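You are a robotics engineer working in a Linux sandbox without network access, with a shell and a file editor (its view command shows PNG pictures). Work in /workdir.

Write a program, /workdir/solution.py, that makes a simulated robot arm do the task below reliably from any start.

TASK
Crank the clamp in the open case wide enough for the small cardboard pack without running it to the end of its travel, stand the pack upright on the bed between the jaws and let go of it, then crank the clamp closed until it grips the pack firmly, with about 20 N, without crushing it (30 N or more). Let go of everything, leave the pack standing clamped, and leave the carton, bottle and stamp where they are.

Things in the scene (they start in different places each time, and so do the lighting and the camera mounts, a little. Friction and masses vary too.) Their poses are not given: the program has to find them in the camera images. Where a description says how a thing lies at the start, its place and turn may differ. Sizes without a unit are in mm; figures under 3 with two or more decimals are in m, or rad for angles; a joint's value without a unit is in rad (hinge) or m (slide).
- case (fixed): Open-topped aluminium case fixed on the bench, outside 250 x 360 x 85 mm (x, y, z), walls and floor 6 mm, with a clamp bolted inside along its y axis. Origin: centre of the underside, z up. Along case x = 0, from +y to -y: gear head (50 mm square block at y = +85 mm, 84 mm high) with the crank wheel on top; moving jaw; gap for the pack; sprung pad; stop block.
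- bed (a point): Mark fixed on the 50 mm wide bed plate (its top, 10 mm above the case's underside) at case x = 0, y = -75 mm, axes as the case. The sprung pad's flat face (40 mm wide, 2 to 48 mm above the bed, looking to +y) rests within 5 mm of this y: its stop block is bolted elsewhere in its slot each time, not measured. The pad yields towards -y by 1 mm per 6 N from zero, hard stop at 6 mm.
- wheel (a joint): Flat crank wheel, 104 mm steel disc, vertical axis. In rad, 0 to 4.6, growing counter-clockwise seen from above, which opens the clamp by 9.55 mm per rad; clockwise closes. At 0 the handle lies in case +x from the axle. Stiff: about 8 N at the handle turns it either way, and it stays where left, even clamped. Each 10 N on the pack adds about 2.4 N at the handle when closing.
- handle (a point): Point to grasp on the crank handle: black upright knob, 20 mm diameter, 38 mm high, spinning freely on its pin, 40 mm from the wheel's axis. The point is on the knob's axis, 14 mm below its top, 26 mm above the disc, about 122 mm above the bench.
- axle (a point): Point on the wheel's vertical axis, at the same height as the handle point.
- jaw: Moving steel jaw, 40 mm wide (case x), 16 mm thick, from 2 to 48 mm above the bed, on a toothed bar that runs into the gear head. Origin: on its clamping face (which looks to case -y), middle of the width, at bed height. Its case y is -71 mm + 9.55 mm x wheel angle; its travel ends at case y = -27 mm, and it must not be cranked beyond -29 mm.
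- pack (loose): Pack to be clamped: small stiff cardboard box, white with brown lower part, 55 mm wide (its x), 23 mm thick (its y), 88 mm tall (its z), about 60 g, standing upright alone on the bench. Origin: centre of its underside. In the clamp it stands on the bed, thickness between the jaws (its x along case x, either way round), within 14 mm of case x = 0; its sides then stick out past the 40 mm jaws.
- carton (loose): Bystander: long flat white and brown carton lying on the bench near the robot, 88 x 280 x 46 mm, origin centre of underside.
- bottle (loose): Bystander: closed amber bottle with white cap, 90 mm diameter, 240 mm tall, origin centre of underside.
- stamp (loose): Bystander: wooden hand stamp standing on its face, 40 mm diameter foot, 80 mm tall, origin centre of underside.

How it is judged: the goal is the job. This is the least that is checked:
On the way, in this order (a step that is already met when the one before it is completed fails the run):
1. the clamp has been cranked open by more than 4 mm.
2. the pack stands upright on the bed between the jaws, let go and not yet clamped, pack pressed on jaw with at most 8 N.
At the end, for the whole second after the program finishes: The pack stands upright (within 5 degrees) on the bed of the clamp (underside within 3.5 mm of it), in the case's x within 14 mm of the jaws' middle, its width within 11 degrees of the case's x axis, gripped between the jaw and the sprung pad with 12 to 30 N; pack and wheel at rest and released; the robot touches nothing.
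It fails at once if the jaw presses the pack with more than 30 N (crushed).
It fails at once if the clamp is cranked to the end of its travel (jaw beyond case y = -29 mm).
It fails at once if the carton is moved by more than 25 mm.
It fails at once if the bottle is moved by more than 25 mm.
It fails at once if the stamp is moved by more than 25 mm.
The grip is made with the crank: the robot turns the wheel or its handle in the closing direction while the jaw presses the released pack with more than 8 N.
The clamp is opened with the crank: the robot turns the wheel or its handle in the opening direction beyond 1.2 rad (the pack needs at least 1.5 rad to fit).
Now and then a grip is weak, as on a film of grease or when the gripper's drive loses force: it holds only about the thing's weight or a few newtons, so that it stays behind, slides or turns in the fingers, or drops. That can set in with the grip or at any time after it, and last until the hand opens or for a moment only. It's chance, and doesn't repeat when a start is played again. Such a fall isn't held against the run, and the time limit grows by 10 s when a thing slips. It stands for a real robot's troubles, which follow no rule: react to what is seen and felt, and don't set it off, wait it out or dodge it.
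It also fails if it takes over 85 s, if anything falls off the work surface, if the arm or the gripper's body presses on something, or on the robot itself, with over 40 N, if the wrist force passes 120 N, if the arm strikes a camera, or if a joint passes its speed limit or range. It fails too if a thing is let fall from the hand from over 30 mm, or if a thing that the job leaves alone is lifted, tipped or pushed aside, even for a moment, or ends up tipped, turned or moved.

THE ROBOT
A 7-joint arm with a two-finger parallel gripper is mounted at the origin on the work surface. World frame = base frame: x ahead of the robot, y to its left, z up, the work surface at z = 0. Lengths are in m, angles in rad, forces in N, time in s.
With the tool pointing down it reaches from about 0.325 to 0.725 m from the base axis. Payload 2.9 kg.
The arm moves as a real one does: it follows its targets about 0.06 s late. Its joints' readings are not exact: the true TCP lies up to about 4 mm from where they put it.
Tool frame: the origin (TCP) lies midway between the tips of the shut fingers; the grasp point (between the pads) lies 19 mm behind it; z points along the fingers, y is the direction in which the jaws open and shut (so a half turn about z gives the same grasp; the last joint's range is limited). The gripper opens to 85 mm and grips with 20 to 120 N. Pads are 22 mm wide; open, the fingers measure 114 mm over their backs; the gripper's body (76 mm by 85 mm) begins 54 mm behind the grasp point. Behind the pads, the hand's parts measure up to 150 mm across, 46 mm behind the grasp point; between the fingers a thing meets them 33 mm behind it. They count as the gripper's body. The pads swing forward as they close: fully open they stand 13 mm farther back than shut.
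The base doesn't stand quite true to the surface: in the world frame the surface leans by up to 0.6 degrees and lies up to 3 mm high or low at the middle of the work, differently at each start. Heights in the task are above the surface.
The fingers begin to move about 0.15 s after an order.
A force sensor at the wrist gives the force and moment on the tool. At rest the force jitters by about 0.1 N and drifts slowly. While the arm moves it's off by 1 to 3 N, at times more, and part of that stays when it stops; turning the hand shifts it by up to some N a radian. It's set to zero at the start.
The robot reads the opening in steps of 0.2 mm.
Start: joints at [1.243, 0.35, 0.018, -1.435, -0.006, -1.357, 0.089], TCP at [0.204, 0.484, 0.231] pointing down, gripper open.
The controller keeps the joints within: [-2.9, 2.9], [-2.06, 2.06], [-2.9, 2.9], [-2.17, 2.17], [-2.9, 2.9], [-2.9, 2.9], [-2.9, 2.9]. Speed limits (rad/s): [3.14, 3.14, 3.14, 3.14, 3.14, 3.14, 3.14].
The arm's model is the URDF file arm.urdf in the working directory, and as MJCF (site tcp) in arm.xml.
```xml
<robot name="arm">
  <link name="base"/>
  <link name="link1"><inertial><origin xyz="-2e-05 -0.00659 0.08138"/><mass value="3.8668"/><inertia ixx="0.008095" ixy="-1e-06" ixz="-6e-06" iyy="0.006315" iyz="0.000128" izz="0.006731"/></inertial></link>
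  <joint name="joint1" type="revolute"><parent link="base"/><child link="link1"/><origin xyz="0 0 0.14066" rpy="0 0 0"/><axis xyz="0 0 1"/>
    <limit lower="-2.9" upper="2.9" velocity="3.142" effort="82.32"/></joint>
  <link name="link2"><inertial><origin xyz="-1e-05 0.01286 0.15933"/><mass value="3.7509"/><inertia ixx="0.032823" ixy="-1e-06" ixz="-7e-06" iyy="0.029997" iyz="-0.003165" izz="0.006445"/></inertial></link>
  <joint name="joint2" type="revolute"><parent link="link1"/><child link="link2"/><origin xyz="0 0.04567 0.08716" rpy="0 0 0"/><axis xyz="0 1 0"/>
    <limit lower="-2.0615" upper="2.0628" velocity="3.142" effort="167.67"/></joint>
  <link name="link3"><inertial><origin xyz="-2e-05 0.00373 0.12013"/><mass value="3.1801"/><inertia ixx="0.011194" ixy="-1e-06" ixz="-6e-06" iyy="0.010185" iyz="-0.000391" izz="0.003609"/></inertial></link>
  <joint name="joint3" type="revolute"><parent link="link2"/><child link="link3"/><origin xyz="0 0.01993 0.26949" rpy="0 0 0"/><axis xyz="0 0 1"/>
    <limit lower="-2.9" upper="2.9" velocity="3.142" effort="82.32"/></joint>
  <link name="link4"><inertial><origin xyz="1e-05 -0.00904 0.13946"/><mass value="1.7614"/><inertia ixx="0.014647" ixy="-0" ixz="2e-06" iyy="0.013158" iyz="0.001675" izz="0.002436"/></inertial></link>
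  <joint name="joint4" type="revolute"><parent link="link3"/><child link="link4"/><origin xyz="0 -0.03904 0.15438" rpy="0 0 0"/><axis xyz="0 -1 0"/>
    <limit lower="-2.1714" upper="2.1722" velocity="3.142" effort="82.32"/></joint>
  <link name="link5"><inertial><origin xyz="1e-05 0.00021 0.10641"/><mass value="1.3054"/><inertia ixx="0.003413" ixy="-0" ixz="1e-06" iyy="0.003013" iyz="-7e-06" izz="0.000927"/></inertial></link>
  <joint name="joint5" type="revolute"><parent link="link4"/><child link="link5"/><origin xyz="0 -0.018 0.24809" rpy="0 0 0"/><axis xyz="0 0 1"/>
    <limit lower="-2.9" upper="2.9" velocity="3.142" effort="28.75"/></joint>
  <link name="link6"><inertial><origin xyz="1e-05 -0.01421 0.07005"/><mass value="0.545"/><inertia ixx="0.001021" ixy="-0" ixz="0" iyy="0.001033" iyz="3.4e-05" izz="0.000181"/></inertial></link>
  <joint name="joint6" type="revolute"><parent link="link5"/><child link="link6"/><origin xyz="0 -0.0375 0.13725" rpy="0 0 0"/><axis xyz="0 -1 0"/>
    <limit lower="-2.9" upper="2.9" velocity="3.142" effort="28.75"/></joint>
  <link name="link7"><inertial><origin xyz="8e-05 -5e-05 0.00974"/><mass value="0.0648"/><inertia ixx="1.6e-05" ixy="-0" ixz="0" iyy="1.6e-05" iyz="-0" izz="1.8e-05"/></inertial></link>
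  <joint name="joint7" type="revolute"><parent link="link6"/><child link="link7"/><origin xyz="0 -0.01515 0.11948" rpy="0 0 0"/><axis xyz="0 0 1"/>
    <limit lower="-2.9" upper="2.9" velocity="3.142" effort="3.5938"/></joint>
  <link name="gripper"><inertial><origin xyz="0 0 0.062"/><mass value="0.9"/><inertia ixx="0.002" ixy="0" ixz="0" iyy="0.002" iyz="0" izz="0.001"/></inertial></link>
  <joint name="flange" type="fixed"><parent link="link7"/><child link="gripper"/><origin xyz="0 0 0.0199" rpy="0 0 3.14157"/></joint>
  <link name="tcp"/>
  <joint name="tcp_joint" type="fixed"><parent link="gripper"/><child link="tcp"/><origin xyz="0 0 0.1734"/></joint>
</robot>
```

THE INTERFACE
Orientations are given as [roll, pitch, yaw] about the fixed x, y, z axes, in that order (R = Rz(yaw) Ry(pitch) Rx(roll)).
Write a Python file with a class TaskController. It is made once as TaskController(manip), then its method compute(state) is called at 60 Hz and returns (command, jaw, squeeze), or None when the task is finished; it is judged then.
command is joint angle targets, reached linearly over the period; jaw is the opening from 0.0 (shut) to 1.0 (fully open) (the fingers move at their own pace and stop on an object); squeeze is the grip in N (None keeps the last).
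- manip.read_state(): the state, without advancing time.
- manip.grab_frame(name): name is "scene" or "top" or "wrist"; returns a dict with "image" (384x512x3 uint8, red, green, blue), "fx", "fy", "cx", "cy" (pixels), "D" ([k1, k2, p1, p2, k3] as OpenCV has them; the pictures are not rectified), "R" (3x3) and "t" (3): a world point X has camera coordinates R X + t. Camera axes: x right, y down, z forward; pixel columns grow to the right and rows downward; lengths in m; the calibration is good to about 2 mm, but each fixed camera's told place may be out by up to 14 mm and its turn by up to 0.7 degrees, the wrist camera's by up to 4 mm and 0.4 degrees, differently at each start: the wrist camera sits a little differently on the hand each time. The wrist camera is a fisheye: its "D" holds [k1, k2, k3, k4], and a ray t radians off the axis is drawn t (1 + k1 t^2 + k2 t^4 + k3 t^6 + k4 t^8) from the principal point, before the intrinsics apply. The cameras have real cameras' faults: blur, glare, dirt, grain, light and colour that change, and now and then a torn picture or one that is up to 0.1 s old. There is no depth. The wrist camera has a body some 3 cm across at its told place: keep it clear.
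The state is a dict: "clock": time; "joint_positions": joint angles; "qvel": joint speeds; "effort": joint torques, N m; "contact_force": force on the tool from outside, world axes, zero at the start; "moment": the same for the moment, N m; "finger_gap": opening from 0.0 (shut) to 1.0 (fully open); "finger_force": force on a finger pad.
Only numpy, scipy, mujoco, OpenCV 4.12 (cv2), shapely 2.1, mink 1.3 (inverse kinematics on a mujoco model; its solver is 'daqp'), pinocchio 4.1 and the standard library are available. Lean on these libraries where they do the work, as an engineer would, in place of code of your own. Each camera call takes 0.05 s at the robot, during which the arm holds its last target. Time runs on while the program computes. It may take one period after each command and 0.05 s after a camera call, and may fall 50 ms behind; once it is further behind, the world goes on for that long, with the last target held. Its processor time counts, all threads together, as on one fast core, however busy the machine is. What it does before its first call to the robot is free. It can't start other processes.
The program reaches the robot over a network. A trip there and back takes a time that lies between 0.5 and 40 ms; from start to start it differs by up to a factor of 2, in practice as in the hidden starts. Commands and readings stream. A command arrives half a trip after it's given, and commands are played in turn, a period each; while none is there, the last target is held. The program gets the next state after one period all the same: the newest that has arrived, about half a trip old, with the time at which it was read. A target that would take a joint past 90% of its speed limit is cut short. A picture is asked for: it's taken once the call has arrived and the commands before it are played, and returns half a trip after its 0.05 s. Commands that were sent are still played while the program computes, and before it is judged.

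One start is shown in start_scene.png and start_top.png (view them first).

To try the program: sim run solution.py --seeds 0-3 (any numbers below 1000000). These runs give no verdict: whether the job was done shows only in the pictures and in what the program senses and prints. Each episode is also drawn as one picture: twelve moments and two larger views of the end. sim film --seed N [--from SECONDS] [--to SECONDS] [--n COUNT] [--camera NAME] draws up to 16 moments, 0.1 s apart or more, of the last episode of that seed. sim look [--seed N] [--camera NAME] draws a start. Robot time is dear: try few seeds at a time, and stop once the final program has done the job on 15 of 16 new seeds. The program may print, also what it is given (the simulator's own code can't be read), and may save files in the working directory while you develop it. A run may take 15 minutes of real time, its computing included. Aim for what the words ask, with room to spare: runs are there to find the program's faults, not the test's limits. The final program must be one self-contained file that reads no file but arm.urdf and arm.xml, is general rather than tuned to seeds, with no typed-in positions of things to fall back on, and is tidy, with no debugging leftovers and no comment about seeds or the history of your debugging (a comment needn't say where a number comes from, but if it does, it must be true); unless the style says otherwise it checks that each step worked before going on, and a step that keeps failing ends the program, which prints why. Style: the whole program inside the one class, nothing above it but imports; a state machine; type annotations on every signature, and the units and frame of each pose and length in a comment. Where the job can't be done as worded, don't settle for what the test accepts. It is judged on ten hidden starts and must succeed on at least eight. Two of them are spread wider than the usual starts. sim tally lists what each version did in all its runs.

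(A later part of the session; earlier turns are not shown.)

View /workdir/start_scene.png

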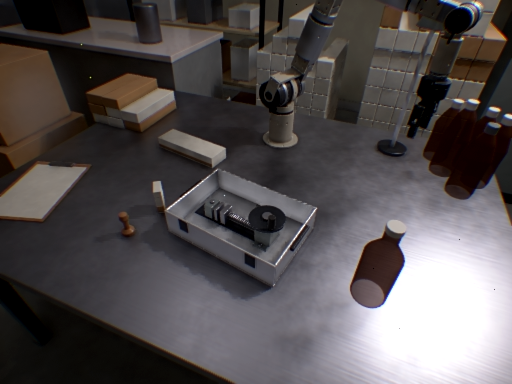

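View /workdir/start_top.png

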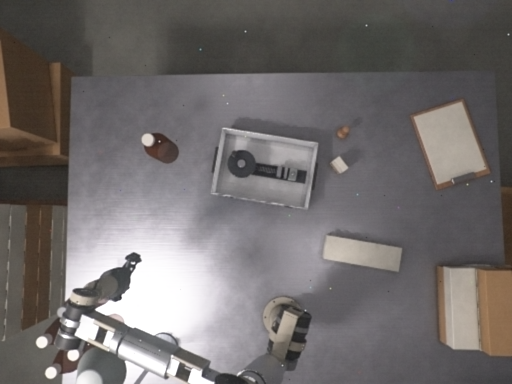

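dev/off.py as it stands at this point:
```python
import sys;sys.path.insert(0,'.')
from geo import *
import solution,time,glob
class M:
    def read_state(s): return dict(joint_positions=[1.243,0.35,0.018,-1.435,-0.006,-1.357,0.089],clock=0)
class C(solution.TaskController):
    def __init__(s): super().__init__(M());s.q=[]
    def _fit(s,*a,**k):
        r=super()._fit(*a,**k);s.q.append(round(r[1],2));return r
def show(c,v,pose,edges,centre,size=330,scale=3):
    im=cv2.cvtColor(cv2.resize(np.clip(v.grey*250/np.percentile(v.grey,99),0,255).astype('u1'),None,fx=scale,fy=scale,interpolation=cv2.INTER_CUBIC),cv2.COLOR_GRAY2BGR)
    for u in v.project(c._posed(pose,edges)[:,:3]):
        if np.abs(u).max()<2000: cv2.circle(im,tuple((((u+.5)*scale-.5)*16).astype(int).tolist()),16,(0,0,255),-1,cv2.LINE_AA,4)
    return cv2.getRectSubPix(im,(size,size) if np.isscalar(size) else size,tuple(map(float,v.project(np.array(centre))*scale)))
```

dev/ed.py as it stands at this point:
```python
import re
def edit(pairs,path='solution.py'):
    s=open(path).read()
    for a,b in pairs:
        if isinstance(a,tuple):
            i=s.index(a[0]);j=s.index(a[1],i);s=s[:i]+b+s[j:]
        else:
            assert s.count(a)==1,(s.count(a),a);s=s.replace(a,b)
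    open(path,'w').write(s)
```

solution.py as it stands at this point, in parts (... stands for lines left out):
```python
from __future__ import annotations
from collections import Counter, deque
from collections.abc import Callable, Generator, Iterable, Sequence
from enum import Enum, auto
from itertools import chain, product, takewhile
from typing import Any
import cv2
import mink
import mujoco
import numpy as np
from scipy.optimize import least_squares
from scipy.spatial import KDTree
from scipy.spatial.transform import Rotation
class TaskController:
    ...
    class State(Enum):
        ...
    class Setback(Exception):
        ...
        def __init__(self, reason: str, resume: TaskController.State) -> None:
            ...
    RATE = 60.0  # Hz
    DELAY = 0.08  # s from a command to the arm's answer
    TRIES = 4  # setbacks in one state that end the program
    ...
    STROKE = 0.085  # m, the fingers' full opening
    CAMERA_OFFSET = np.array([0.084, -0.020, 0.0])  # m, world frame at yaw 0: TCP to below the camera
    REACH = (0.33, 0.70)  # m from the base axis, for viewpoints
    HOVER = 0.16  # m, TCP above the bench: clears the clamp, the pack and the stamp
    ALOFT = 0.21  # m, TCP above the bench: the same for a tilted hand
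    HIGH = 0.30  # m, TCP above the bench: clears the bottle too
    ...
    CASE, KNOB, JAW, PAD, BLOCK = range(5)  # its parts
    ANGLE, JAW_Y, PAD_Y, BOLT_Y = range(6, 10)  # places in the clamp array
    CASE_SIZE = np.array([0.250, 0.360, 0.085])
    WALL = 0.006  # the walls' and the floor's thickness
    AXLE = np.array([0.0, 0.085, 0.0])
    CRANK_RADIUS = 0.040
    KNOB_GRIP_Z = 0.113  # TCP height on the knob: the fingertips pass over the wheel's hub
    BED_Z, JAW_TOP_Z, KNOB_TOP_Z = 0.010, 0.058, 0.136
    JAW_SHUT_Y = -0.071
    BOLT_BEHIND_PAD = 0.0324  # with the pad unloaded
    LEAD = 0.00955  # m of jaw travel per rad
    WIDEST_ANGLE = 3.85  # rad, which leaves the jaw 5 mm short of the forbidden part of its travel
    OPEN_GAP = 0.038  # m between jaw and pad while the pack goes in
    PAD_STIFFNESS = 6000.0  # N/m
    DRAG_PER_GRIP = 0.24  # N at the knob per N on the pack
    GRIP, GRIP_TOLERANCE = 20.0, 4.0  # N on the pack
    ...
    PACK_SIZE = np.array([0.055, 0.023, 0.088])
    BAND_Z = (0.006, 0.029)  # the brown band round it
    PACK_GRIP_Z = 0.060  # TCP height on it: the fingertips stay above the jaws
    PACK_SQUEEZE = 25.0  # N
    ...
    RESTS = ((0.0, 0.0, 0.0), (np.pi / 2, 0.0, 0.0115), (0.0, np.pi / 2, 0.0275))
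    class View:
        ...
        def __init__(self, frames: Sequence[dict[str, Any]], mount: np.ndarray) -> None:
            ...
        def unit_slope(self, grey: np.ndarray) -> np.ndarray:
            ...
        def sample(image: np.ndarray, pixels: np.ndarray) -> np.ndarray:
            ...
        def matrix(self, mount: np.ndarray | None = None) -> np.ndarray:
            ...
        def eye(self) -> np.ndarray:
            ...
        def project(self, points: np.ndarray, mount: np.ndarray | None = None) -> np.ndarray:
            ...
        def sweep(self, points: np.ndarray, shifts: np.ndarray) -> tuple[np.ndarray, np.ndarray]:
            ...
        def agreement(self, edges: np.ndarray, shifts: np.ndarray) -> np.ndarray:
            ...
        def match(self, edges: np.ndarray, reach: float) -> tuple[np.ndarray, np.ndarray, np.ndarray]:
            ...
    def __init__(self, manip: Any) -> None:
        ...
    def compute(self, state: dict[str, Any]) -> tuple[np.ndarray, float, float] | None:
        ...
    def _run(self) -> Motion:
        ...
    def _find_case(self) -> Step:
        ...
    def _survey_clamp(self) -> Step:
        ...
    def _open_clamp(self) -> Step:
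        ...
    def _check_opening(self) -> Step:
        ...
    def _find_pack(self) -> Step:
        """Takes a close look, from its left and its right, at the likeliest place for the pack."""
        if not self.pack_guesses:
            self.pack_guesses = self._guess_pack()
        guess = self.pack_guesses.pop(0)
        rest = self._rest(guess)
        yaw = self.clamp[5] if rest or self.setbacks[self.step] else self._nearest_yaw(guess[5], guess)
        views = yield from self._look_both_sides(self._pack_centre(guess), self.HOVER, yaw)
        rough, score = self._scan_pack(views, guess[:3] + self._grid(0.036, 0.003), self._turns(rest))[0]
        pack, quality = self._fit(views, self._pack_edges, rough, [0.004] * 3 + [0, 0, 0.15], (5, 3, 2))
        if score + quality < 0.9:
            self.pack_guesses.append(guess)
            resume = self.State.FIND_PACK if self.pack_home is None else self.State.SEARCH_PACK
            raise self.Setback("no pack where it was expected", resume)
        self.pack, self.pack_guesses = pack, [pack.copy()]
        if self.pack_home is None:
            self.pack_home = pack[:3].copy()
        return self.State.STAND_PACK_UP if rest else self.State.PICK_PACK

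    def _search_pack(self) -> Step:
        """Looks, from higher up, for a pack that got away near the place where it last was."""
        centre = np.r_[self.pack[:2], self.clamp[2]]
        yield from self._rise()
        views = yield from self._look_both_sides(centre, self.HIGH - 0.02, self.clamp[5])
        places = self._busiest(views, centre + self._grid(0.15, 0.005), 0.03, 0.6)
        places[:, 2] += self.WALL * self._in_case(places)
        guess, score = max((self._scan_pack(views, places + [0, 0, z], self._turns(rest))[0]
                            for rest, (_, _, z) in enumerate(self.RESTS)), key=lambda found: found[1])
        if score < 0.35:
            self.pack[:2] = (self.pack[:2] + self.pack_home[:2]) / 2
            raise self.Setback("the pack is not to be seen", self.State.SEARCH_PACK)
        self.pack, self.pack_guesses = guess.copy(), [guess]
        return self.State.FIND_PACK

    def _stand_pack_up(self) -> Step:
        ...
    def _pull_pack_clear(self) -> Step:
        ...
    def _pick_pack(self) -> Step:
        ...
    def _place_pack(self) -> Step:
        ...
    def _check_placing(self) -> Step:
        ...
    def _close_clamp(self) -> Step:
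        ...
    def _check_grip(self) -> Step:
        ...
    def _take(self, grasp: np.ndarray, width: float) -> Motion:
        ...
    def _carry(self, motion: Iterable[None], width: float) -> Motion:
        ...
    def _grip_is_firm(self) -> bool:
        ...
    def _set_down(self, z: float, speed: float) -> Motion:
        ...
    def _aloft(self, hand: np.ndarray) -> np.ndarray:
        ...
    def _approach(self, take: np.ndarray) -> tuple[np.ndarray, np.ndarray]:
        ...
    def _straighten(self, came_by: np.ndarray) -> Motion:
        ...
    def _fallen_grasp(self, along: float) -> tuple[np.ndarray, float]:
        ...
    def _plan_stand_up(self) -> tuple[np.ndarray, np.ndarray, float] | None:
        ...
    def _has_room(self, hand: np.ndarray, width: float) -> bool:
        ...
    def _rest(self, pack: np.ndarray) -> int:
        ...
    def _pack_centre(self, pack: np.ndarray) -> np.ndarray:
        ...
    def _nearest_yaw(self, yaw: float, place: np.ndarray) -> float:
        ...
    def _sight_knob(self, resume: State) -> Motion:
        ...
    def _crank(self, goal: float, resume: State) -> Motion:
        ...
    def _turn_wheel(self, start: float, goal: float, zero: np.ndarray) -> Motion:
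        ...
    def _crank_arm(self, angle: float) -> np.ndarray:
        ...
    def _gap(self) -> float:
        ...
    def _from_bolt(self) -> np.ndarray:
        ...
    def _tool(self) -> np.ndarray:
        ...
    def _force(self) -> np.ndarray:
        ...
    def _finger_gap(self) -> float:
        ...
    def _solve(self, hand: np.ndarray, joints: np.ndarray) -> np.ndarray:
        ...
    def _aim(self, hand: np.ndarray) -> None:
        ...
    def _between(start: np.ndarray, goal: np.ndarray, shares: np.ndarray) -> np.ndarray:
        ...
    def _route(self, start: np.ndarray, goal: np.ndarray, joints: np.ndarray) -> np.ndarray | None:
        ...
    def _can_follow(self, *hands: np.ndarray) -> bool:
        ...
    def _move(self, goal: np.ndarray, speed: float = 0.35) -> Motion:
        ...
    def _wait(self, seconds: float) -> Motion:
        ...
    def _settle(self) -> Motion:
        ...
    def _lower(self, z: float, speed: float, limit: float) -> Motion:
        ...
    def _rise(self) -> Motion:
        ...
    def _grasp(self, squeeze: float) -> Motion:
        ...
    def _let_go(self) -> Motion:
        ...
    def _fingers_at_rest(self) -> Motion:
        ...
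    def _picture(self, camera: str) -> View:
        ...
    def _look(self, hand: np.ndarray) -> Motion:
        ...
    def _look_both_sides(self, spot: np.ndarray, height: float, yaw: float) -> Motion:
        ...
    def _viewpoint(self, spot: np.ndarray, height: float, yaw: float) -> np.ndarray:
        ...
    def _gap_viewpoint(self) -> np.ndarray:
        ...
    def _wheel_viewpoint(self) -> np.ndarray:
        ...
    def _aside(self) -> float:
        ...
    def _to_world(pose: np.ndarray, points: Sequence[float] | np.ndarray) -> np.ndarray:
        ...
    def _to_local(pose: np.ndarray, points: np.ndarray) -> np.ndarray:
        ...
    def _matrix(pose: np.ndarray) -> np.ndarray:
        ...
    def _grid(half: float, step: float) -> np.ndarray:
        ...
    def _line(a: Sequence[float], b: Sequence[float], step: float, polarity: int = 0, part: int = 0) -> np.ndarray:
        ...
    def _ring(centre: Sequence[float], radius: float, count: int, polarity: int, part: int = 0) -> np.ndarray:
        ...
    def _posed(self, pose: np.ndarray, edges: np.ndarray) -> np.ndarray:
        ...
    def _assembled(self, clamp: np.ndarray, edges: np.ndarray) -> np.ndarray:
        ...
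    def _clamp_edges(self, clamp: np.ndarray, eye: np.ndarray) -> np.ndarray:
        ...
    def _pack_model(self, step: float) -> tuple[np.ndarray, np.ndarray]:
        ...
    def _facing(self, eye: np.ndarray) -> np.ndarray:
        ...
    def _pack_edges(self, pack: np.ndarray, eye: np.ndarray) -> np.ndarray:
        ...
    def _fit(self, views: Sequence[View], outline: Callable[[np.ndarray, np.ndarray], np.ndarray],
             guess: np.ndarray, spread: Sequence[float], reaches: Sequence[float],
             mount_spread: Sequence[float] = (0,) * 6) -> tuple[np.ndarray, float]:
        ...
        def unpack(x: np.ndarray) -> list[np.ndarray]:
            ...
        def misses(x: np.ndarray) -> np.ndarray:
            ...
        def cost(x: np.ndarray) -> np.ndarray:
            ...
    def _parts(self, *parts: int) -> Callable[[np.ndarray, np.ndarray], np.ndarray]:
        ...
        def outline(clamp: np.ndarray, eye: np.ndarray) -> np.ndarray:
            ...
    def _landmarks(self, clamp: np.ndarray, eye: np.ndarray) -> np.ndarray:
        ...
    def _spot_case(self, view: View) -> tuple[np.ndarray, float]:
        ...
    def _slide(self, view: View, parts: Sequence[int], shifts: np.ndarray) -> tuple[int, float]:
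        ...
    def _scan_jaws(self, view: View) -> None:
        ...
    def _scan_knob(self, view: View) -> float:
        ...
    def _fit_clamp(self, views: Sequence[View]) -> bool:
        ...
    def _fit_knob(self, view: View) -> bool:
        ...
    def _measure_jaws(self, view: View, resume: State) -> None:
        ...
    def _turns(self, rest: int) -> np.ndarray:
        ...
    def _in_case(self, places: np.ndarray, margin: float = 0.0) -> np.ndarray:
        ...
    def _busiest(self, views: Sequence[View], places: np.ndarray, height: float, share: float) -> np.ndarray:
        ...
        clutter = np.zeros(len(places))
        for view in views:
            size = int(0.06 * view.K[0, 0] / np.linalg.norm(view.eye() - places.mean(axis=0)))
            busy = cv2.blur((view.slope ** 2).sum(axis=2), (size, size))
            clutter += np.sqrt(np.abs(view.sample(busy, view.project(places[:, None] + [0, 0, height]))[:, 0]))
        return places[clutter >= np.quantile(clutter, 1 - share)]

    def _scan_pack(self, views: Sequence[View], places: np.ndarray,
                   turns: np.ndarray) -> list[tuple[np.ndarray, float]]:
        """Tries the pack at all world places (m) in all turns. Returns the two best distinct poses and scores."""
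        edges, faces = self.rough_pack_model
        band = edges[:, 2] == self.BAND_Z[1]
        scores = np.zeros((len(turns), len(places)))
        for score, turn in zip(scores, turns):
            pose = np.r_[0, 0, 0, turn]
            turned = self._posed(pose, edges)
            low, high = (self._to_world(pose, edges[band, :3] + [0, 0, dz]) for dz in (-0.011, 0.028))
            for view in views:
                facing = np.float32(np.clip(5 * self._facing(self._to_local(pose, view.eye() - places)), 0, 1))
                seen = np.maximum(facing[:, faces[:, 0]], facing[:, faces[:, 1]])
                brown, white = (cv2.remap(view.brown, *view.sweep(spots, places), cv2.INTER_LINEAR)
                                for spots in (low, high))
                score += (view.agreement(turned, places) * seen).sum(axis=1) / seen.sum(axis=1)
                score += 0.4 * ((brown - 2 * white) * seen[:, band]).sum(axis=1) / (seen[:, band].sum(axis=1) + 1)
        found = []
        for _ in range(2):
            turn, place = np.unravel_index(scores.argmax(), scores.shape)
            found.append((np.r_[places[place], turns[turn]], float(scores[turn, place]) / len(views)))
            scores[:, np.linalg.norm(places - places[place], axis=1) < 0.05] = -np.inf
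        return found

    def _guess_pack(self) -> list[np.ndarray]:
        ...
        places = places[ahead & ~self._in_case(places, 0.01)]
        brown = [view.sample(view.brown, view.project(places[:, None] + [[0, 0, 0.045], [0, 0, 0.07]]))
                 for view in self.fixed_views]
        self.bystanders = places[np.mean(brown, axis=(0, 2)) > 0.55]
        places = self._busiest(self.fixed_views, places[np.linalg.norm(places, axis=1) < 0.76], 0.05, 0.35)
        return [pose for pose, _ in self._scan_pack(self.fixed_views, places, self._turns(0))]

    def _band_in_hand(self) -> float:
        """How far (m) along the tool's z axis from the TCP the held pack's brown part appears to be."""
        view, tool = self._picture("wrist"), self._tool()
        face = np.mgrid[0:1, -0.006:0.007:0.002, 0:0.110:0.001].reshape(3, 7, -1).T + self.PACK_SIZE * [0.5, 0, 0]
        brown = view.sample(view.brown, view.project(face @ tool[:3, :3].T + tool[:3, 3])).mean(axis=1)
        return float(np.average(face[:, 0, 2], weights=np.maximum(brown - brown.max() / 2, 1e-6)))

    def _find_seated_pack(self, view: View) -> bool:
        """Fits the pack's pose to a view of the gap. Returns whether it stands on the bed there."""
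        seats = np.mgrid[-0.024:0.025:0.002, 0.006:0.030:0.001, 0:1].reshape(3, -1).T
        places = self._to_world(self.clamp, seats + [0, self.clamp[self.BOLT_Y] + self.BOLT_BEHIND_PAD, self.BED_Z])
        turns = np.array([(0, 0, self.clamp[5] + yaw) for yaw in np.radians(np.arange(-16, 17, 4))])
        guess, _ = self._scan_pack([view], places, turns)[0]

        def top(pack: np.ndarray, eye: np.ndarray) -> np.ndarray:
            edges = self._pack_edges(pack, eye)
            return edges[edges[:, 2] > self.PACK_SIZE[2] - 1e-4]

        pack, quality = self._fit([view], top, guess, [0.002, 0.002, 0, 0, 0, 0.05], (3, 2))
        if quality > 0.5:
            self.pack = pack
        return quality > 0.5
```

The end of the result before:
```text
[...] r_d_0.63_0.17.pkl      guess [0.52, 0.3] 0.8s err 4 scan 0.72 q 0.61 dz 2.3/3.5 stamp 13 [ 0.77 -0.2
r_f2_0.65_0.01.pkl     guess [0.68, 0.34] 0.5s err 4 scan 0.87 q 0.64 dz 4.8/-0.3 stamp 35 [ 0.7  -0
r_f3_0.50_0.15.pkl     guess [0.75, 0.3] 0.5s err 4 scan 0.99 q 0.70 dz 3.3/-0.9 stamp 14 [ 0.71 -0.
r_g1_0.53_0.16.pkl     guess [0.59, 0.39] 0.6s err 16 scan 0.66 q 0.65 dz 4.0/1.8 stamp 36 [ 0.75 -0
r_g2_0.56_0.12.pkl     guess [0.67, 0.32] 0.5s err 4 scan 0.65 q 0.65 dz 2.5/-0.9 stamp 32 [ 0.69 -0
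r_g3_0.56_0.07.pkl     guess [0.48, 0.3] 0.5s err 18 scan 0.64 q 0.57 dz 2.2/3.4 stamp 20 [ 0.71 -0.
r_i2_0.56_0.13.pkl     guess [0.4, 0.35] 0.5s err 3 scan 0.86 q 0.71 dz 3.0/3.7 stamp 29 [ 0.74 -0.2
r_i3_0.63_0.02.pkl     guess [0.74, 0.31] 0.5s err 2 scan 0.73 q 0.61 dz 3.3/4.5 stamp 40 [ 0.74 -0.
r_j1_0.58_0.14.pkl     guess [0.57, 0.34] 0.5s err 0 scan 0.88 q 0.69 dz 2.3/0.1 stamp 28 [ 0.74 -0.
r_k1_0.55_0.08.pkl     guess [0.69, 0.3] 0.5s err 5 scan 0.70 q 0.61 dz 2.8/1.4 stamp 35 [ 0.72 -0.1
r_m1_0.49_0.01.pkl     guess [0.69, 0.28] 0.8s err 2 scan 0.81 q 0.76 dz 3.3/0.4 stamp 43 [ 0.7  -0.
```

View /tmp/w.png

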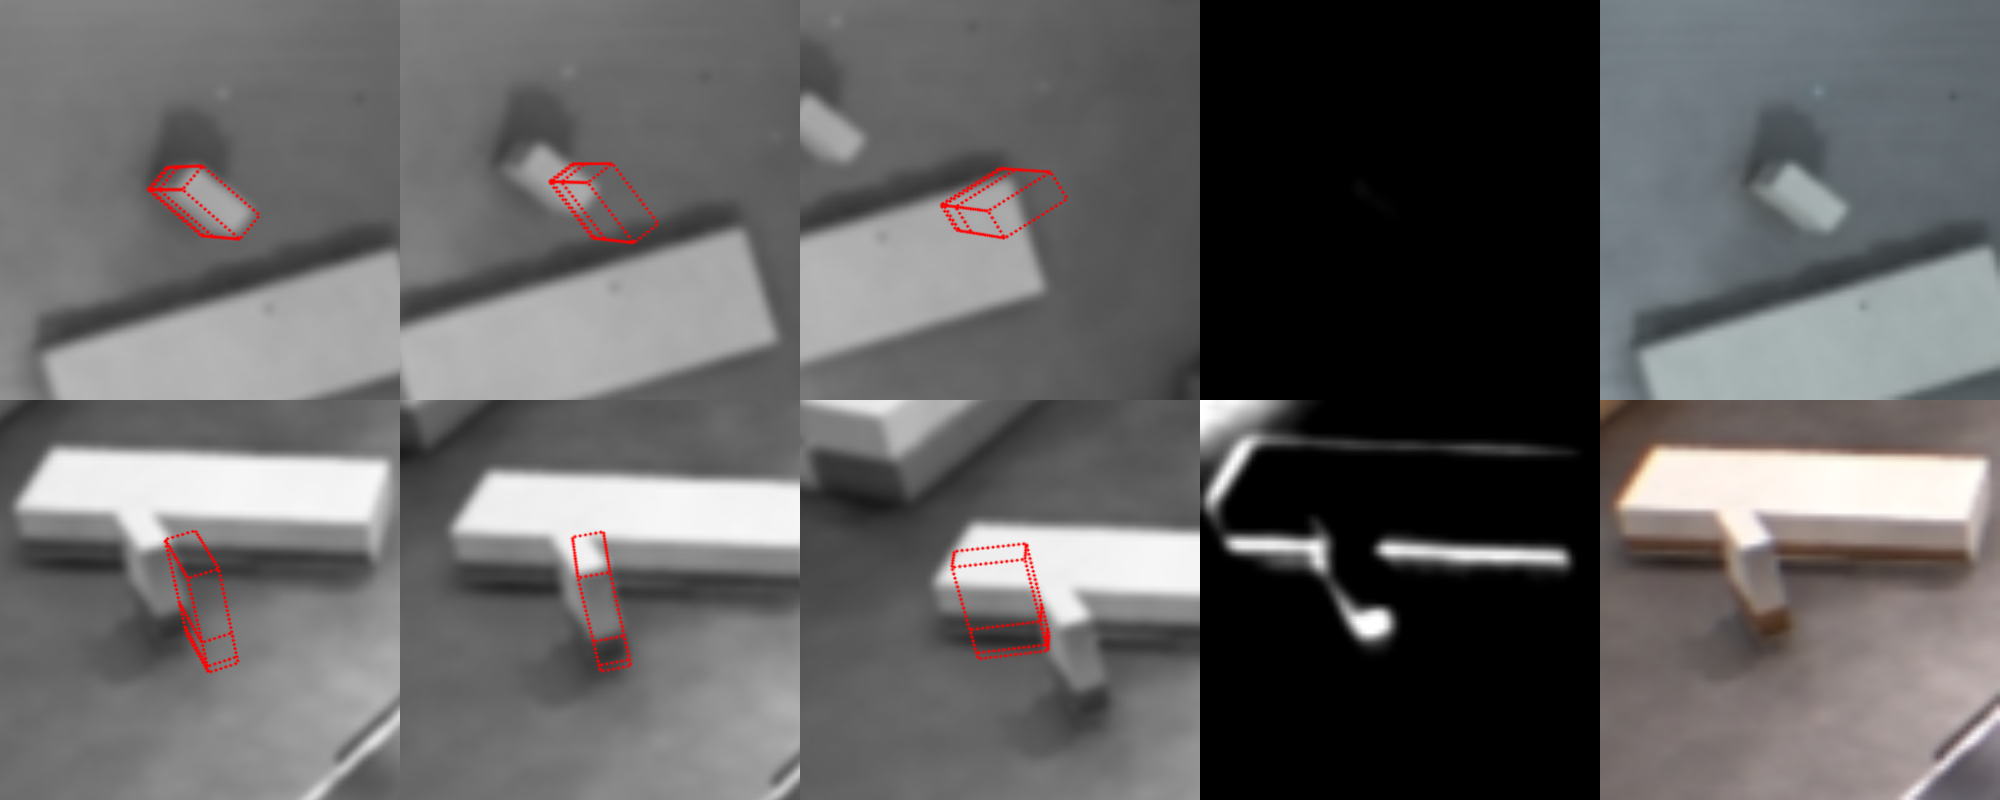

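```bash
cd /workdir && export OMP_NUM_THREADS=1 && cat > dev/t25.py <<'EOF'
from off import *
S=[];seen=set()
for p in sorted(glob.glob('dev/data/r_*.pkl')):
    key=p[-14:]
    if key in seen: continue
    R,L=pickle.load(open(p,'rb'));fp=[r for r in R if r['state']=='FIND_PACK']
    if len(fp)<2: continue
    seen.add(key);c=C();r=fp[0];c.clamp=r['clamp'].copy();c.mounts['wrist'][:]=r['mount']
    W=[c.View(r['frames'],c.mounts['wrist']) for r in fp[:2]]
    mid=np.r_[(W[0].eye()+W[1].eye())[:2]/2,c.clamp[2]]
    f=c._scan_pack(W,mid+c._grid(.12,.003),c._turns(0))[0];pk,q=c._fit(W,c._pack_edges,f[0],[.004]*3+[0,0,.15],(5,3,2))
    print(p,pk.round(3),round(f[1],2),round(q,2))
    S.append(dict(n=p[11:-4],top=R[0]['frames'],scene=R[1]['frames'],clamp=c.clamp,pack=pk,W=[r['frames'] for r in fp[:2]],m=r['mount']))
pickle.dump(S,open('dev/data/packs.pkl','wb'))
EOF
python3 dev/t25.py; cat > dev/t26.py <<'EOF'
from off import *
S=pickle.load(open('dev/data/packs.pkl','rb'));T=[]
for s in S:
    c=C();c.clamp=s['clamp'];c.fixed_views=[c.View(s[k],c.mounts[k]) for k in('top','scene')]
    pl=s['pack'][:3]+c._grid(.07,.003);pl[:,2]=c.clamp[2]
    E=lambda v:(lambda f:'%3.0f %.2f'%(1e3*np.linalg.norm(f[0][:2]-s['pack'][:2]),f[1]))(c._scan_pack([v],pl,c._turns(0))[0])
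    raw=[E(v) for v in c.fixed_views];c._guess_pack()
    print(f"{s['n']:14}",'raw',raw,'cal',[E(v) for v in c.fixed_views],c.q,[(1e3*c.mounts[k][:3]).round() for k in('top','scene')])
    v=c.fixed_views[1];T.append(show(c,v,c.clamp,c._parts(0)(c.clamp,v.eye()),c.clamp[:3]+[0,0,.05],(400,300),2.4))
T+=[T[0]*0]*(-len(T)%5)
cv2.imwrite('/tmp/w.png',np.vstack([np.hstack(T[i:i+5]) for i in range(0,len(T),5)]))
print(v.eye(),c.fixed_views[0].eye())
EOF
python3 dev/t26.py
```

View /tmp/w.png

```text
dev/data/r_a_0.59_0.10.pkl [ 0.623 -0.184 -0.001  0.     0.     2.037] 0.76 0.56
dev/data/r_c_0.42_0.09.pkl [ 0.378 -0.294 -0.003  0.     0.     1.767] 0.65 0.67
dev/data/r_c_0.44_-0.01.pkl [ 0.454 -0.305 -0.005  0.     0.     0.95 ] 0.67 0.69
dev/data/r_c_0.51_0.09.pkl [ 0.527 -0.233  0.     0.     0.     2.456] 0.71 0.49
dev/data/r_c_0.66_0.13.pkl [ 0.54  -0.377 -0.001  0.     0.     0.289] 0.79 0.73
dev/data/r_d_0.44_0.12.pkl [ 0.382 -0.274 -0.002  0.     0.     2.53 ] 0.7 0.56
dev/data/r_d_0.50_0.13.pkl [ 0.529 -0.244 -0.002  0.     0.     1.605] 0.88 0.69
dev/data/r_d_0.60_0.17.pkl [ 0.601 -0.369  0.004  0.     0.     1.927] 0.81 0.67
dev/data/r_d_0.63_0.17.pkl [ 0.623 -0.238  0.001  0.     0.     0.119] 0.75 0.64
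dev/data/r_f1_0.50_0.15.pkl [ 0.539 -0.389 -0.005  0.     0.     2.501] 1.04 0.68
dev/data/r_f2_0.65_0.01.pkl [ 0.464 -0.378 -0.002  0.     0.     1.449] 0.85 0.65
dev/data/r_g1_0.53_0.16.pkl [ 0.498 -0.309  0.001  0.     0.     1.499] 0.71 0.64
dev/data/r_g2_0.56_0.12.pkl [ 0.431 -0.191 -0.003  0.     0.     0.944] 0.71 0.63
dev/data/r_g3_0.56_0.07.pkl [ 0.461 -0.296 -0.002  0.     0.     2.924] 0.58 0.46
dev/data/r_h2_0.58_0.14.pkl [ 0.515 -0.205 -0.003  0.     0.    -0.068] 0.8 0.69
dev/data/r_i2_0.56_0.13.pkl [ 0.4   -0.177  0.001  0.     0.     0.592] 0.81 0.71
dev/data/r_i3_0.63_0.02.pkl [ 0.511 -0.364  0.002  0.     0.     1.449] 0.78 0.62
dev/data/r_k1_0.55_0.08.pkl [ 0.479 -0.298  0.001  0.     0.     0.15 ] 0.62 0.62
dev/data/r_m1_0.49_0.01.pkl [ 0.521 -0.358 -0.003  0.     0.     1.825] 0.96 0.75
dev/data/r_n1_0.48_0.19.pkl [ 0.512 -0.319 -0.005  0.     0.    -0.056] 0.77 0.74
dev/data/r_n1_0.54_0.14.pkl [ 0.386 -0.29  -0.001  0.     0.     0.901] 0.61 0.6
a_0.59_0.10    raw [' 12 0.66', ' 19 0.83'] cal ['  2 0.66', '  7 0.86'] [0.97, 0.95] [array([-1., 10.,  6.]), array([ 7., 12.,  8.])]
c_0.42_0.09    raw [' 23 0.60', ' 15 0.84'] cal ['  7 0.62', '  3 0.84'] [0.84, 0.95] [array([-12.,   5.,   8.]), array([  3., -11.,   3.])]
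c_0.44_-0.01   raw [' 18 0.64', ' 22 0.85'] cal ['  4 0.62', '  5 0.85'] [0.85, 0.97] [array([-2., 16.,  9.]), array([-4., -2.,  1.])]
c_0.51_0.09    raw ['  8 0.60', ' 25 0.93'] cal ['  7 0.61', ' 12 0.91'] [0.97, 0.83] [array([ 2., -7., -4.]), array([ 1., 15., -7.])]
c_0.66_0.13    raw [' 17 0.70', ' 19 0.84'] cal ['  4 0.71', '  4 0.84'] [0.93, 0.86] [array([ 14., -10.,  -3.]), array([ 3., -2., -1.])]
d_0.44_0.12    raw [' 29 0.38', ' 20 0.95'] cal [' 87 0.43', ' 15 0.95'] [0.9, 0.92] [array([ -2., -11.,   3.]), array([  7.,  11., -15.])]
d_0.50_0.13    raw [' 20 0.52', '  4 0.83'] cal ['  7 0.51', '  6 0.83'] [0.82, 0.96] [array([ 6., 16.,  4.]), array([-2.,  1.,  1.])]
d_0.60_0.17    raw ['  8 0.60', '  2 0.90'] cal ['  3 0.61', '  8 0.90'] [0.96, 0.92] [array([3., 0., 1.]), array([-2., -4., -2.])]
d_0.63_0.17    raw [' 50 0.44', ' 11 0.77'] cal [' 45 0.44', '  1 0.76'] [0.9, 0.93] [array([13.,  0., -4.]), array([-2., -3., -1.])]
f1_0.50_0.15   raw ['  8 0.59', ' 19 0.96'] cal ['  3 0.59', '  2 0.96'] [0.92, 0.89] [array([ 4.,  5., -2.]), array([  4., -10.,  -8.])]
f2_0.65_0.01   raw [' 18 0.67', ' 12 0.76'] cal ['  6 0.67', '  2 0.76'] [0.97, 0.94] [array([  8., -15.,  -0.]), array([-2., -5., 12.])]
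g1_0.53_0.16   raw [' 10 0.55', ' 11 0.76'] cal ['  4 0.54', ' 17 0.77'] [0.91, 0.82] [array([-5., -3., -0.]), array([ 2.,  4., -4.])]
g2_0.56_0.12   raw [' 11 0.60', ' 11 0.97'] cal ['  6 0.59', '  5 0.97'] [0.9, 0.96] [array([-7.,  0., -3.]), array([-2.,  5.,  2.])]
g3_0.56_0.07   raw ['  5 0.45', ' 17 0.79'] cal [' 17 0.45', ' 23 0.79'] [0.94, 0.93] [array([-14.,   3.,   7.]), array([11., -6., -8.])]
h2_0.58_0.14   raw [' 61 0.52', ' 11 0.84'] cal [' 47 0.52', '  1 0.82'] [0.92, 0.97] [array([10., 14., -2.]), array([-4.,  6.,  5.])]
i2_0.56_0.13   raw [' 22 0.48', '  7 0.44'] cal ['  7 0.47', ' 12 0.45'] [0.81, 0.9] [array([-13.,   2.,   9.]), array([  7.,  10., -11.])]
i3_0.63_0.02   raw [' 15 0.68', ' 14 0.85'] cal ['  2 0.66', '  2 0.84'] [0.95, 0.93] [array([ 8., 14.,  6.]), array([ 1., 11.,  2.])]
k1_0.55_0.08   raw ['  5 0.63', ' 26 0.81'] cal ['  6 0.64', '  5 0.80'] [0.91, 0.91] [array([  4.,   4., -10.]), array([-8., -2., -6.])]
m1_0.49_0.01   raw [' 13 0.64', ' 13 0.84'] cal ['  4 0.63', '  2 0.85'] [0.87, 0.96] [array([-12.,   4.,  -1.]), array([ 7.,  4., 11.])]
n1_0.48_0.19   raw [' 15 0.66', '  9 0.89'] cal ['  4 0.66', '  4 0.90'] [0.96, 0.99] [array([-6.,  8.,  6.]), array([  8., -10.,  -0.])]
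n1_0.54_0.14   raw [' 24 0.62', ' 16 0.72'] cal [' 10 0.58', ' 62 0.72'] [0.93, 0.62] [array([-14.,  -8.,  10.]), array([-33., -11.,  -1.])]
[1.1568 0.2897 0.7481] [0.3992 0.1124 1.3196]
```

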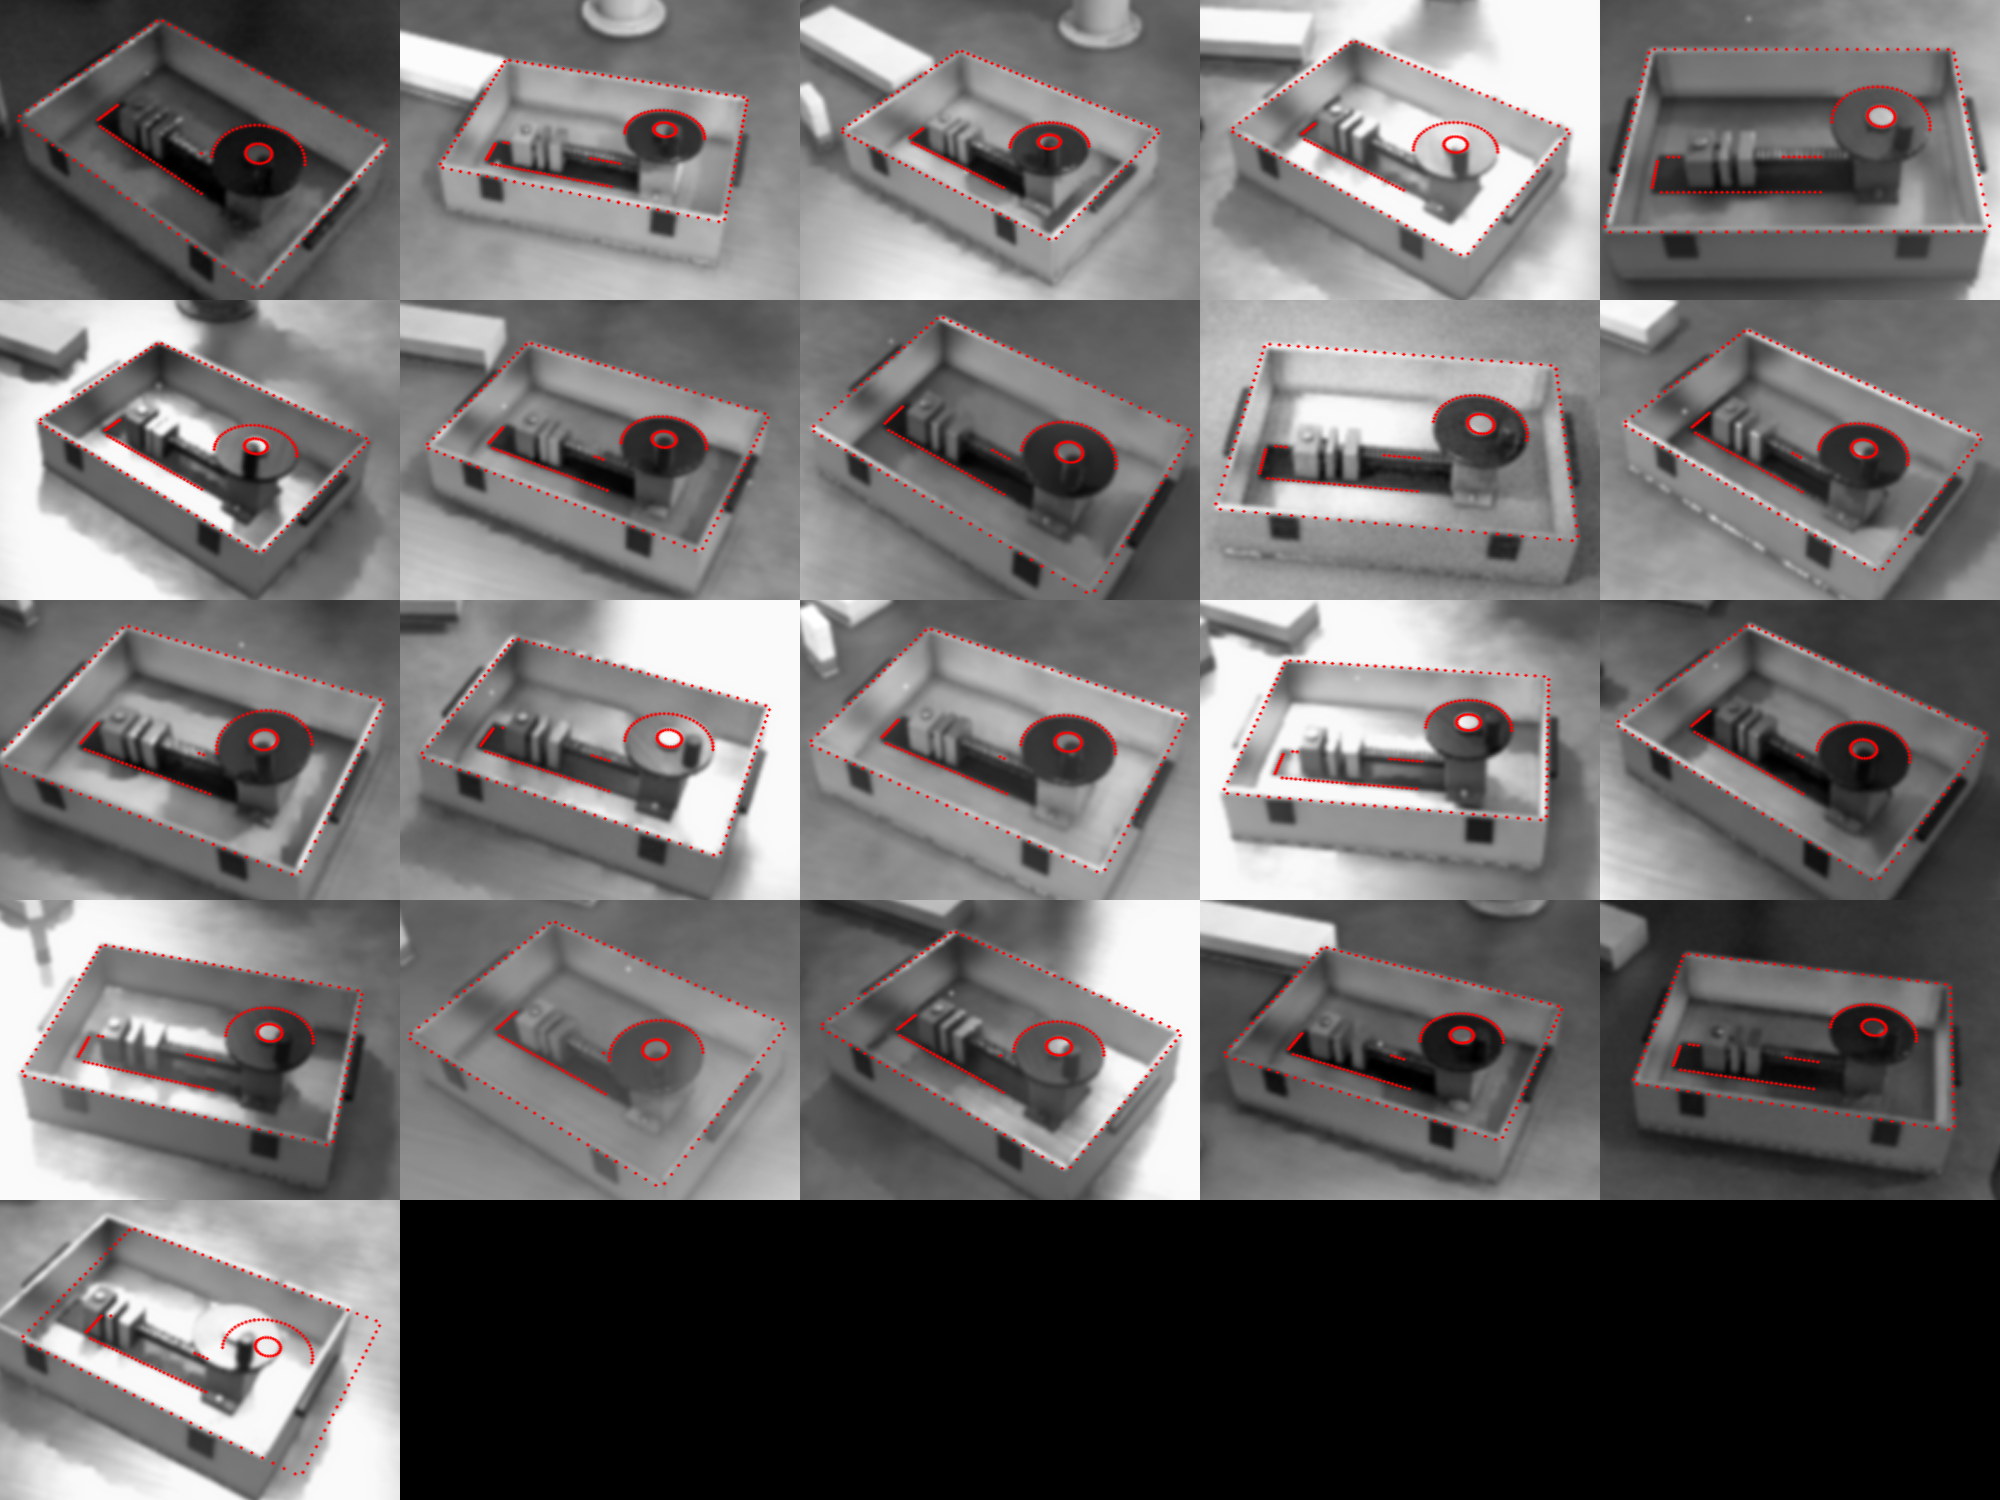

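```bash
cd /workdir && export OMP_NUM_THREADS=1 && python3 - <<'EOF'
import sys
sys.path.insert(0,'dev')
from ed import edit
edit([
(('    def _scan_pack(self','    def _band_in_hand'),
'''    def _pack_scores(self, view: View, places: np.ndarray, turns: np.ndarray) -> np.ndarray:
        """How well the pack's edges and colours suit a view, in each turn (rad) at each world place (m)."""
        edges, faces = self.rough_pack_model
        band = edges[:, 2] == self.BAND_Z[1]
        scores = np.zeros((len(turns), len(places)))
        for score, turn in zip(scores, turns):
            pose = np.r_[0, 0, 0, turn]
            facing = np.float32(np.clip(5 * self._facing(self._to_local(pose, view.eye() - places)), 0, 1))
            seen = np.maximum(facing[:, faces[:, 0]], facing[:, faces[:, 1]])
            spots = (self._to_world(pose, edges[band, :3] + [0, 0, dz]) for dz in (-0.011, 0.028))
            brown, white = (cv2.remap(view.brown, *view.sweep(points, places), cv2.INTER_LINEAR) for points in spots)
            score += (view.agreement(self._posed(pose, edges), places) * seen).sum(axis=1) / seen.sum(axis=1)
            score += 0.4 * ((brown - 2 * white) * seen[:, band]).sum(axis=1) / (seen[:, band].sum(axis=1) + 1)
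        return scores

    @staticmethod
    def _best_pack(scores: np.ndarray, places: np.ndarray, turns: np.ndarray) -> np.ndarray:
        """The pack pose with the highest of these scores (see _pack_scores)."""
        turn, place = np.unravel_index(scores.argmax(), scores.shape)
        return np.r_[places[place], turns[turn]]

    def _scan_pack(self, views: Sequence[View], places: np.ndarray, turns: np.ndarray) -> tuple[np.ndarray, float]:
        """Tries the pack at all world places (m) in all turns (rad). Returns the best pose and its score."""
        scores = np.mean([self._pack_scores(view, places, turns) for view in views], axis=0)
        return self._best_pack(scores, places, turns), float(scores.max())

    def _align_fixed_cameras(self) -> None:
        """Finds how the fixed cameras really sit, from where they show the measured case."""
        def outline(clamp: np.ndarray, eye: np.ndarray) -> np.ndarray:
            edges = self._parts(self.CASE)(clamp, eye)
            edges[:, 6] = 0  # glare can make the dark disc brighter than the floor
            return edges

        shifts = self._grid(0.027, 0.003)  # m, camera frame
        shifts = shifts[np.linalg.norm(shifts, axis=1) < 0.028]
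        for view in self.fixed_views:
            view.mount[:] = 0
            edges = self._posed(self.clamp, outline(self.clamp, view.eye()))
            view.mount[:3] = shifts[view.agreement(edges, -shifts @ view.R).mean(axis=1).argmax()]
            self._fit([view], outline, self.clamp, [0] * 10, (3, 2), [0.006] * 3 + [0.005] * 3)

    def _guess_pack(self) -> list[np.ndarray]:
        """Likely pack poses from the fixed cameras' first pictures. Notes the bystanders' places as well."""
        self._align_fixed_cameras()
        places = self._grid(0.85, 0.005) + [0, 0, self.clamp[2]]
        radius = np.linalg.norm(places, axis=1)
        ahead = (places[:, 0] > 0.45 * radius) & (radius > 0.30) & (radius < 0.85)
        places = places[ahead & ~self._in_case(places, 0.01)]
        brown = [view.sample(view.brown, view.project(places[:, None] + [[0, 0, 0.045], [0, 0, 0.07]]))
                 for view in self.fixed_views]
        self.bystanders = places[np.mean(brown, axis=(0, 2)) > 0.55]
        places = self._busiest(self.fixed_views, places[np.linalg.norm(places, axis=1) < 0.76], 0.05, 0.35)
        turns = self._turns(0)
        top, scene = (self._pack_scores(view, places, turns) for view in self.fixed_views)
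        elsewhere = np.linalg.norm(places - self._best_pack(top + scene, places, turns)[:3], axis=1) > 0.07
        return [self._best_pack(scores, places, turns) for scores in (top + scene, scene, (top + scene) * elsewhere, top)]

'''),
('''        rough, score = self._scan_pack(views, guess[:3] + self._grid(0.036, 0.003), self._turns(rest))[0]
''','''        places = guess[:3] + self._grid(0.072 if self.pack_home is None else 0.036, 0.003)
        rough, score = self._scan_pack(views, places, self._turns(rest))
'''),
('''places + [0, 0, z], self._turns(rest))[0]
''','''places + [0, 0, z], self._turns(rest))
'''),
('guess, _ = self._scan_pack([view], places, turns)[0]','guess, _ = self._scan_pack([view], places, turns)'),
('''        return [self._best_pack(scores, places, turns) for scores in (top + scene, scene, (top + scene) * elsewhere, top)]
''','''        rankings = top + scene, scene, (top + scene) * elsewhere, top  # either camera may be blinded or misled
        return [self._best_pack(scores, places, turns) for scores in rankings]
'''),
])
EOF
grep -n "_scan_pack" solution.py; awk 'length>120{print NR": "length}' solution.py
cat > dev/t27.py <<'EOF'
from off import *
S=pickle.load(open('dev/data/packs.pkl','rb'))
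for s in S:
    c=C();c.clamp=s['clamp'];c.fixed_views=[c.View(s[k],c.mounts[k]) for k in('top','scene')]
    t=time.time();g=c._guess_pack();t=time.time()-t
    c.mounts['wrist'][:]=s['m'];W=[c.View(f,c.mounts['wrist']) for f in s['W']]
    t1=time.time();f=c._scan_pack(W,g[0][:3]+c._grid(.072,.003),c._turns(0));t1=time.time()-t1;pk,q=c._fit(W,c._pack_edges,f[0],[.004]*3+[0,0,.15],(5,3,2))
    print(f"{s['n']:14}",[int(1e3*np.linalg.norm(x[:2]-s['pack'][:2])) for x in g],c.q[:2],[(1e3*c.mounts[k][:3]).round() for k in('top','scene')],'%.1fs %.2fs close %.2f %.2f err %.1f'%(t,t1,f[1],q,1e3*np.linalg.norm(pk[:2]-s['pack'][:2])))
EOF
python3 dev/t27.py; ls dev/looks | head; grep -l looks dev/*.py; sim look --help
```

```text
303:        rough, score = self._scan_pack(views, places, self._turns(rest))
321:        guess, score = max((self._scan_pack(views, places + [0, 0, z], self._turns(rest))
1069:    def _scan_pack(self, views: Sequence[View], places: np.ndarray, turns: np.ndarray) -> tuple[np.ndarray, float]:
1118:        guess, _ = self._scan_pack([view], places, turns)
a_0.59_0.10    [1, 4, 709, 1] [0.97, 0.95] [array([-1., 10.,  6.]), array([ 7., 12.,  8.])] 0.7s 0.16s close 0.69 0.56 err 0.1
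c_0.42_0.09    [2, 2, 891, 6] [0.84, 0.95] [array([-12.,   5.,   8.]), array([  3., -11.,   3.])] 0.4s 0.16s close 0.67 0.67 err 0.0
c_0.44_-0.01   [3, 6, 852, 4] [0.86, 0.97] [array([-2., 16.,  8.]), array([-4., -2.,  1.])] 0.4s 0.15s close 0.69 0.65 err 0.4
c_0.51_0.09    [6, 9, 208, 7] [0.97, 0.91] [array([ 2., -7., -4.]), array([ 1., 16., -6.])] 0.4s 0.16s close 0.66 0.44 err 2.0
c_0.66_0.13    [2, 6, 260, 2] [0.94, 0.9] [array([ 14., -10.,  -3.]), array([ 2., -2., -1.])] 0.5s 0.15s close 0.79 0.73 err 0.0
d_0.44_0.12    [11, 13, 121, 137] [0.9, 0.94] [array([ -2., -11.,   3.]), array([  6.,  11., -15.])] 0.4s 0.16s close 0.66 0.58 err 0.1
d_0.50_0.13    [1, 1, 224, 6] [0.82, 0.96] [array([ 7., 15.,  4.]), array([-2.,  1.,  1.])] 0.4s 0.14s close 0.76 0.72 err 0.5
d_0.60_0.17    [1, 8, 688, 3] [0.96, 0.92] [array([3., 0., 1.]), array([-2., -4., -2.])] 0.4s 0.15s close 0.74 0.66 err 0.2
d_0.63_0.17    [3, 3, 328, 262] [0.9, 0.93] [array([13.,  0., -4.]), array([-2., -3., -1.])] 0.4s 0.16s close 0.72 0.61 err 0.3
f1_0.50_0.15   [4, 4, 739, 0] [0.92, 0.89] [array([ 4.,  5., -2.]), array([  4., -10.,  -8.])] 0.4s 0.16s close 0.99 0.70 err 0.0
f2_0.65_0.01   [4, 3, 254, 4] [0.98, 0.94] [array([  8., -15.,  -0.]), array([-2., -5., 11.])] 0.5s 0.21s close 0.87 0.64 err 0.8
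g1_0.53_0.16   [15, 17, 253, 20] [0.91, 0.88] [array([-5., -3., -0.]), array([ 2.,  5., -4.])] 0.5s 0.17s close 0.66 0.65 err 0.0
g2_0.56_0.12   [3, 1, 706, 5] [0.9, 0.97] [array([-7.,  0., -3.]), array([-2.,  5.,  2.])] 0.4s 0.17s close 0.65 0.65 err 0.1
g3_0.56_0.07   [19, 21, 133, 162] [0.94, 0.93] [array([-14.,   3.,   7.]), array([11., -6., -8.])] 0.5s 0.19s close 0.64 0.57 err 1.4
h2_0.58_0.14   [0, 0, 228, 45] [0.92, 0.97] [array([10., 14., -2.]), array([-4.,  6.,  5.])] 0.6s 0.28s close 0.86 0.71 err 0.0
i2_0.56_0.13   [2, 756, 756, 7] [0.81, 0.9] [array([-13.,   2.,   9.]), array([  7.,  10., -11.])] 0.8s 0.23s close 0.86 0.71 err 0.0
i3_0.63_0.02   [1, 1, 311, 1] [0.95, 0.93] [array([ 8., 14.,  6.]), array([ 1., 11.,  2.])] 0.5s 0.15s close 0.73 0.61 err 0.0
k1_0.55_0.08   [5, 5, 221, 8] [0.91, 0.91] [array([  4.,   4., -10.]), array([-8., -2., -6.])] 0.5s 0.21s close 0.70 0.61 err 0.0
m1_0.49_0.01   [2, 3, 823, 6] [0.9, 0.96] [array([-12.,   4.,  -1.]), array([ 7.,  4., 11.])] 0.5s 0.19s close 0.81 0.76 err 0.0
n1_0.48_0.19   [6, 2, 258, 6] [0.96, 0.99] [array([-6.,  8.,  6.]), array([  8., -10.,  -0.])] 0.5s 0.19s close 0.74 0.73 err 0.0
n1_0.54_0.14   [9, 17, 131, 9] [0.93, 0.88] [array([-14.,  -8.,  10.]), array([  1.,  12., -10.])] 0.4s 0.20s close 0.52 0.57 err 0.1
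scene_0.png
scene_1.png
scene_10.png
scene_11.png
scene_12.png
scene_13.png
scene_14.png
scene_15.png
scene_16.png
scene_17.png
dev/t1.py
dev/v3.py
usage: sim look [-h] [--seed SEED] [--camera CAMERA]

options:
  -h, --help       show this help message and exit
  --seed SEED
  --camera CAMERA
```

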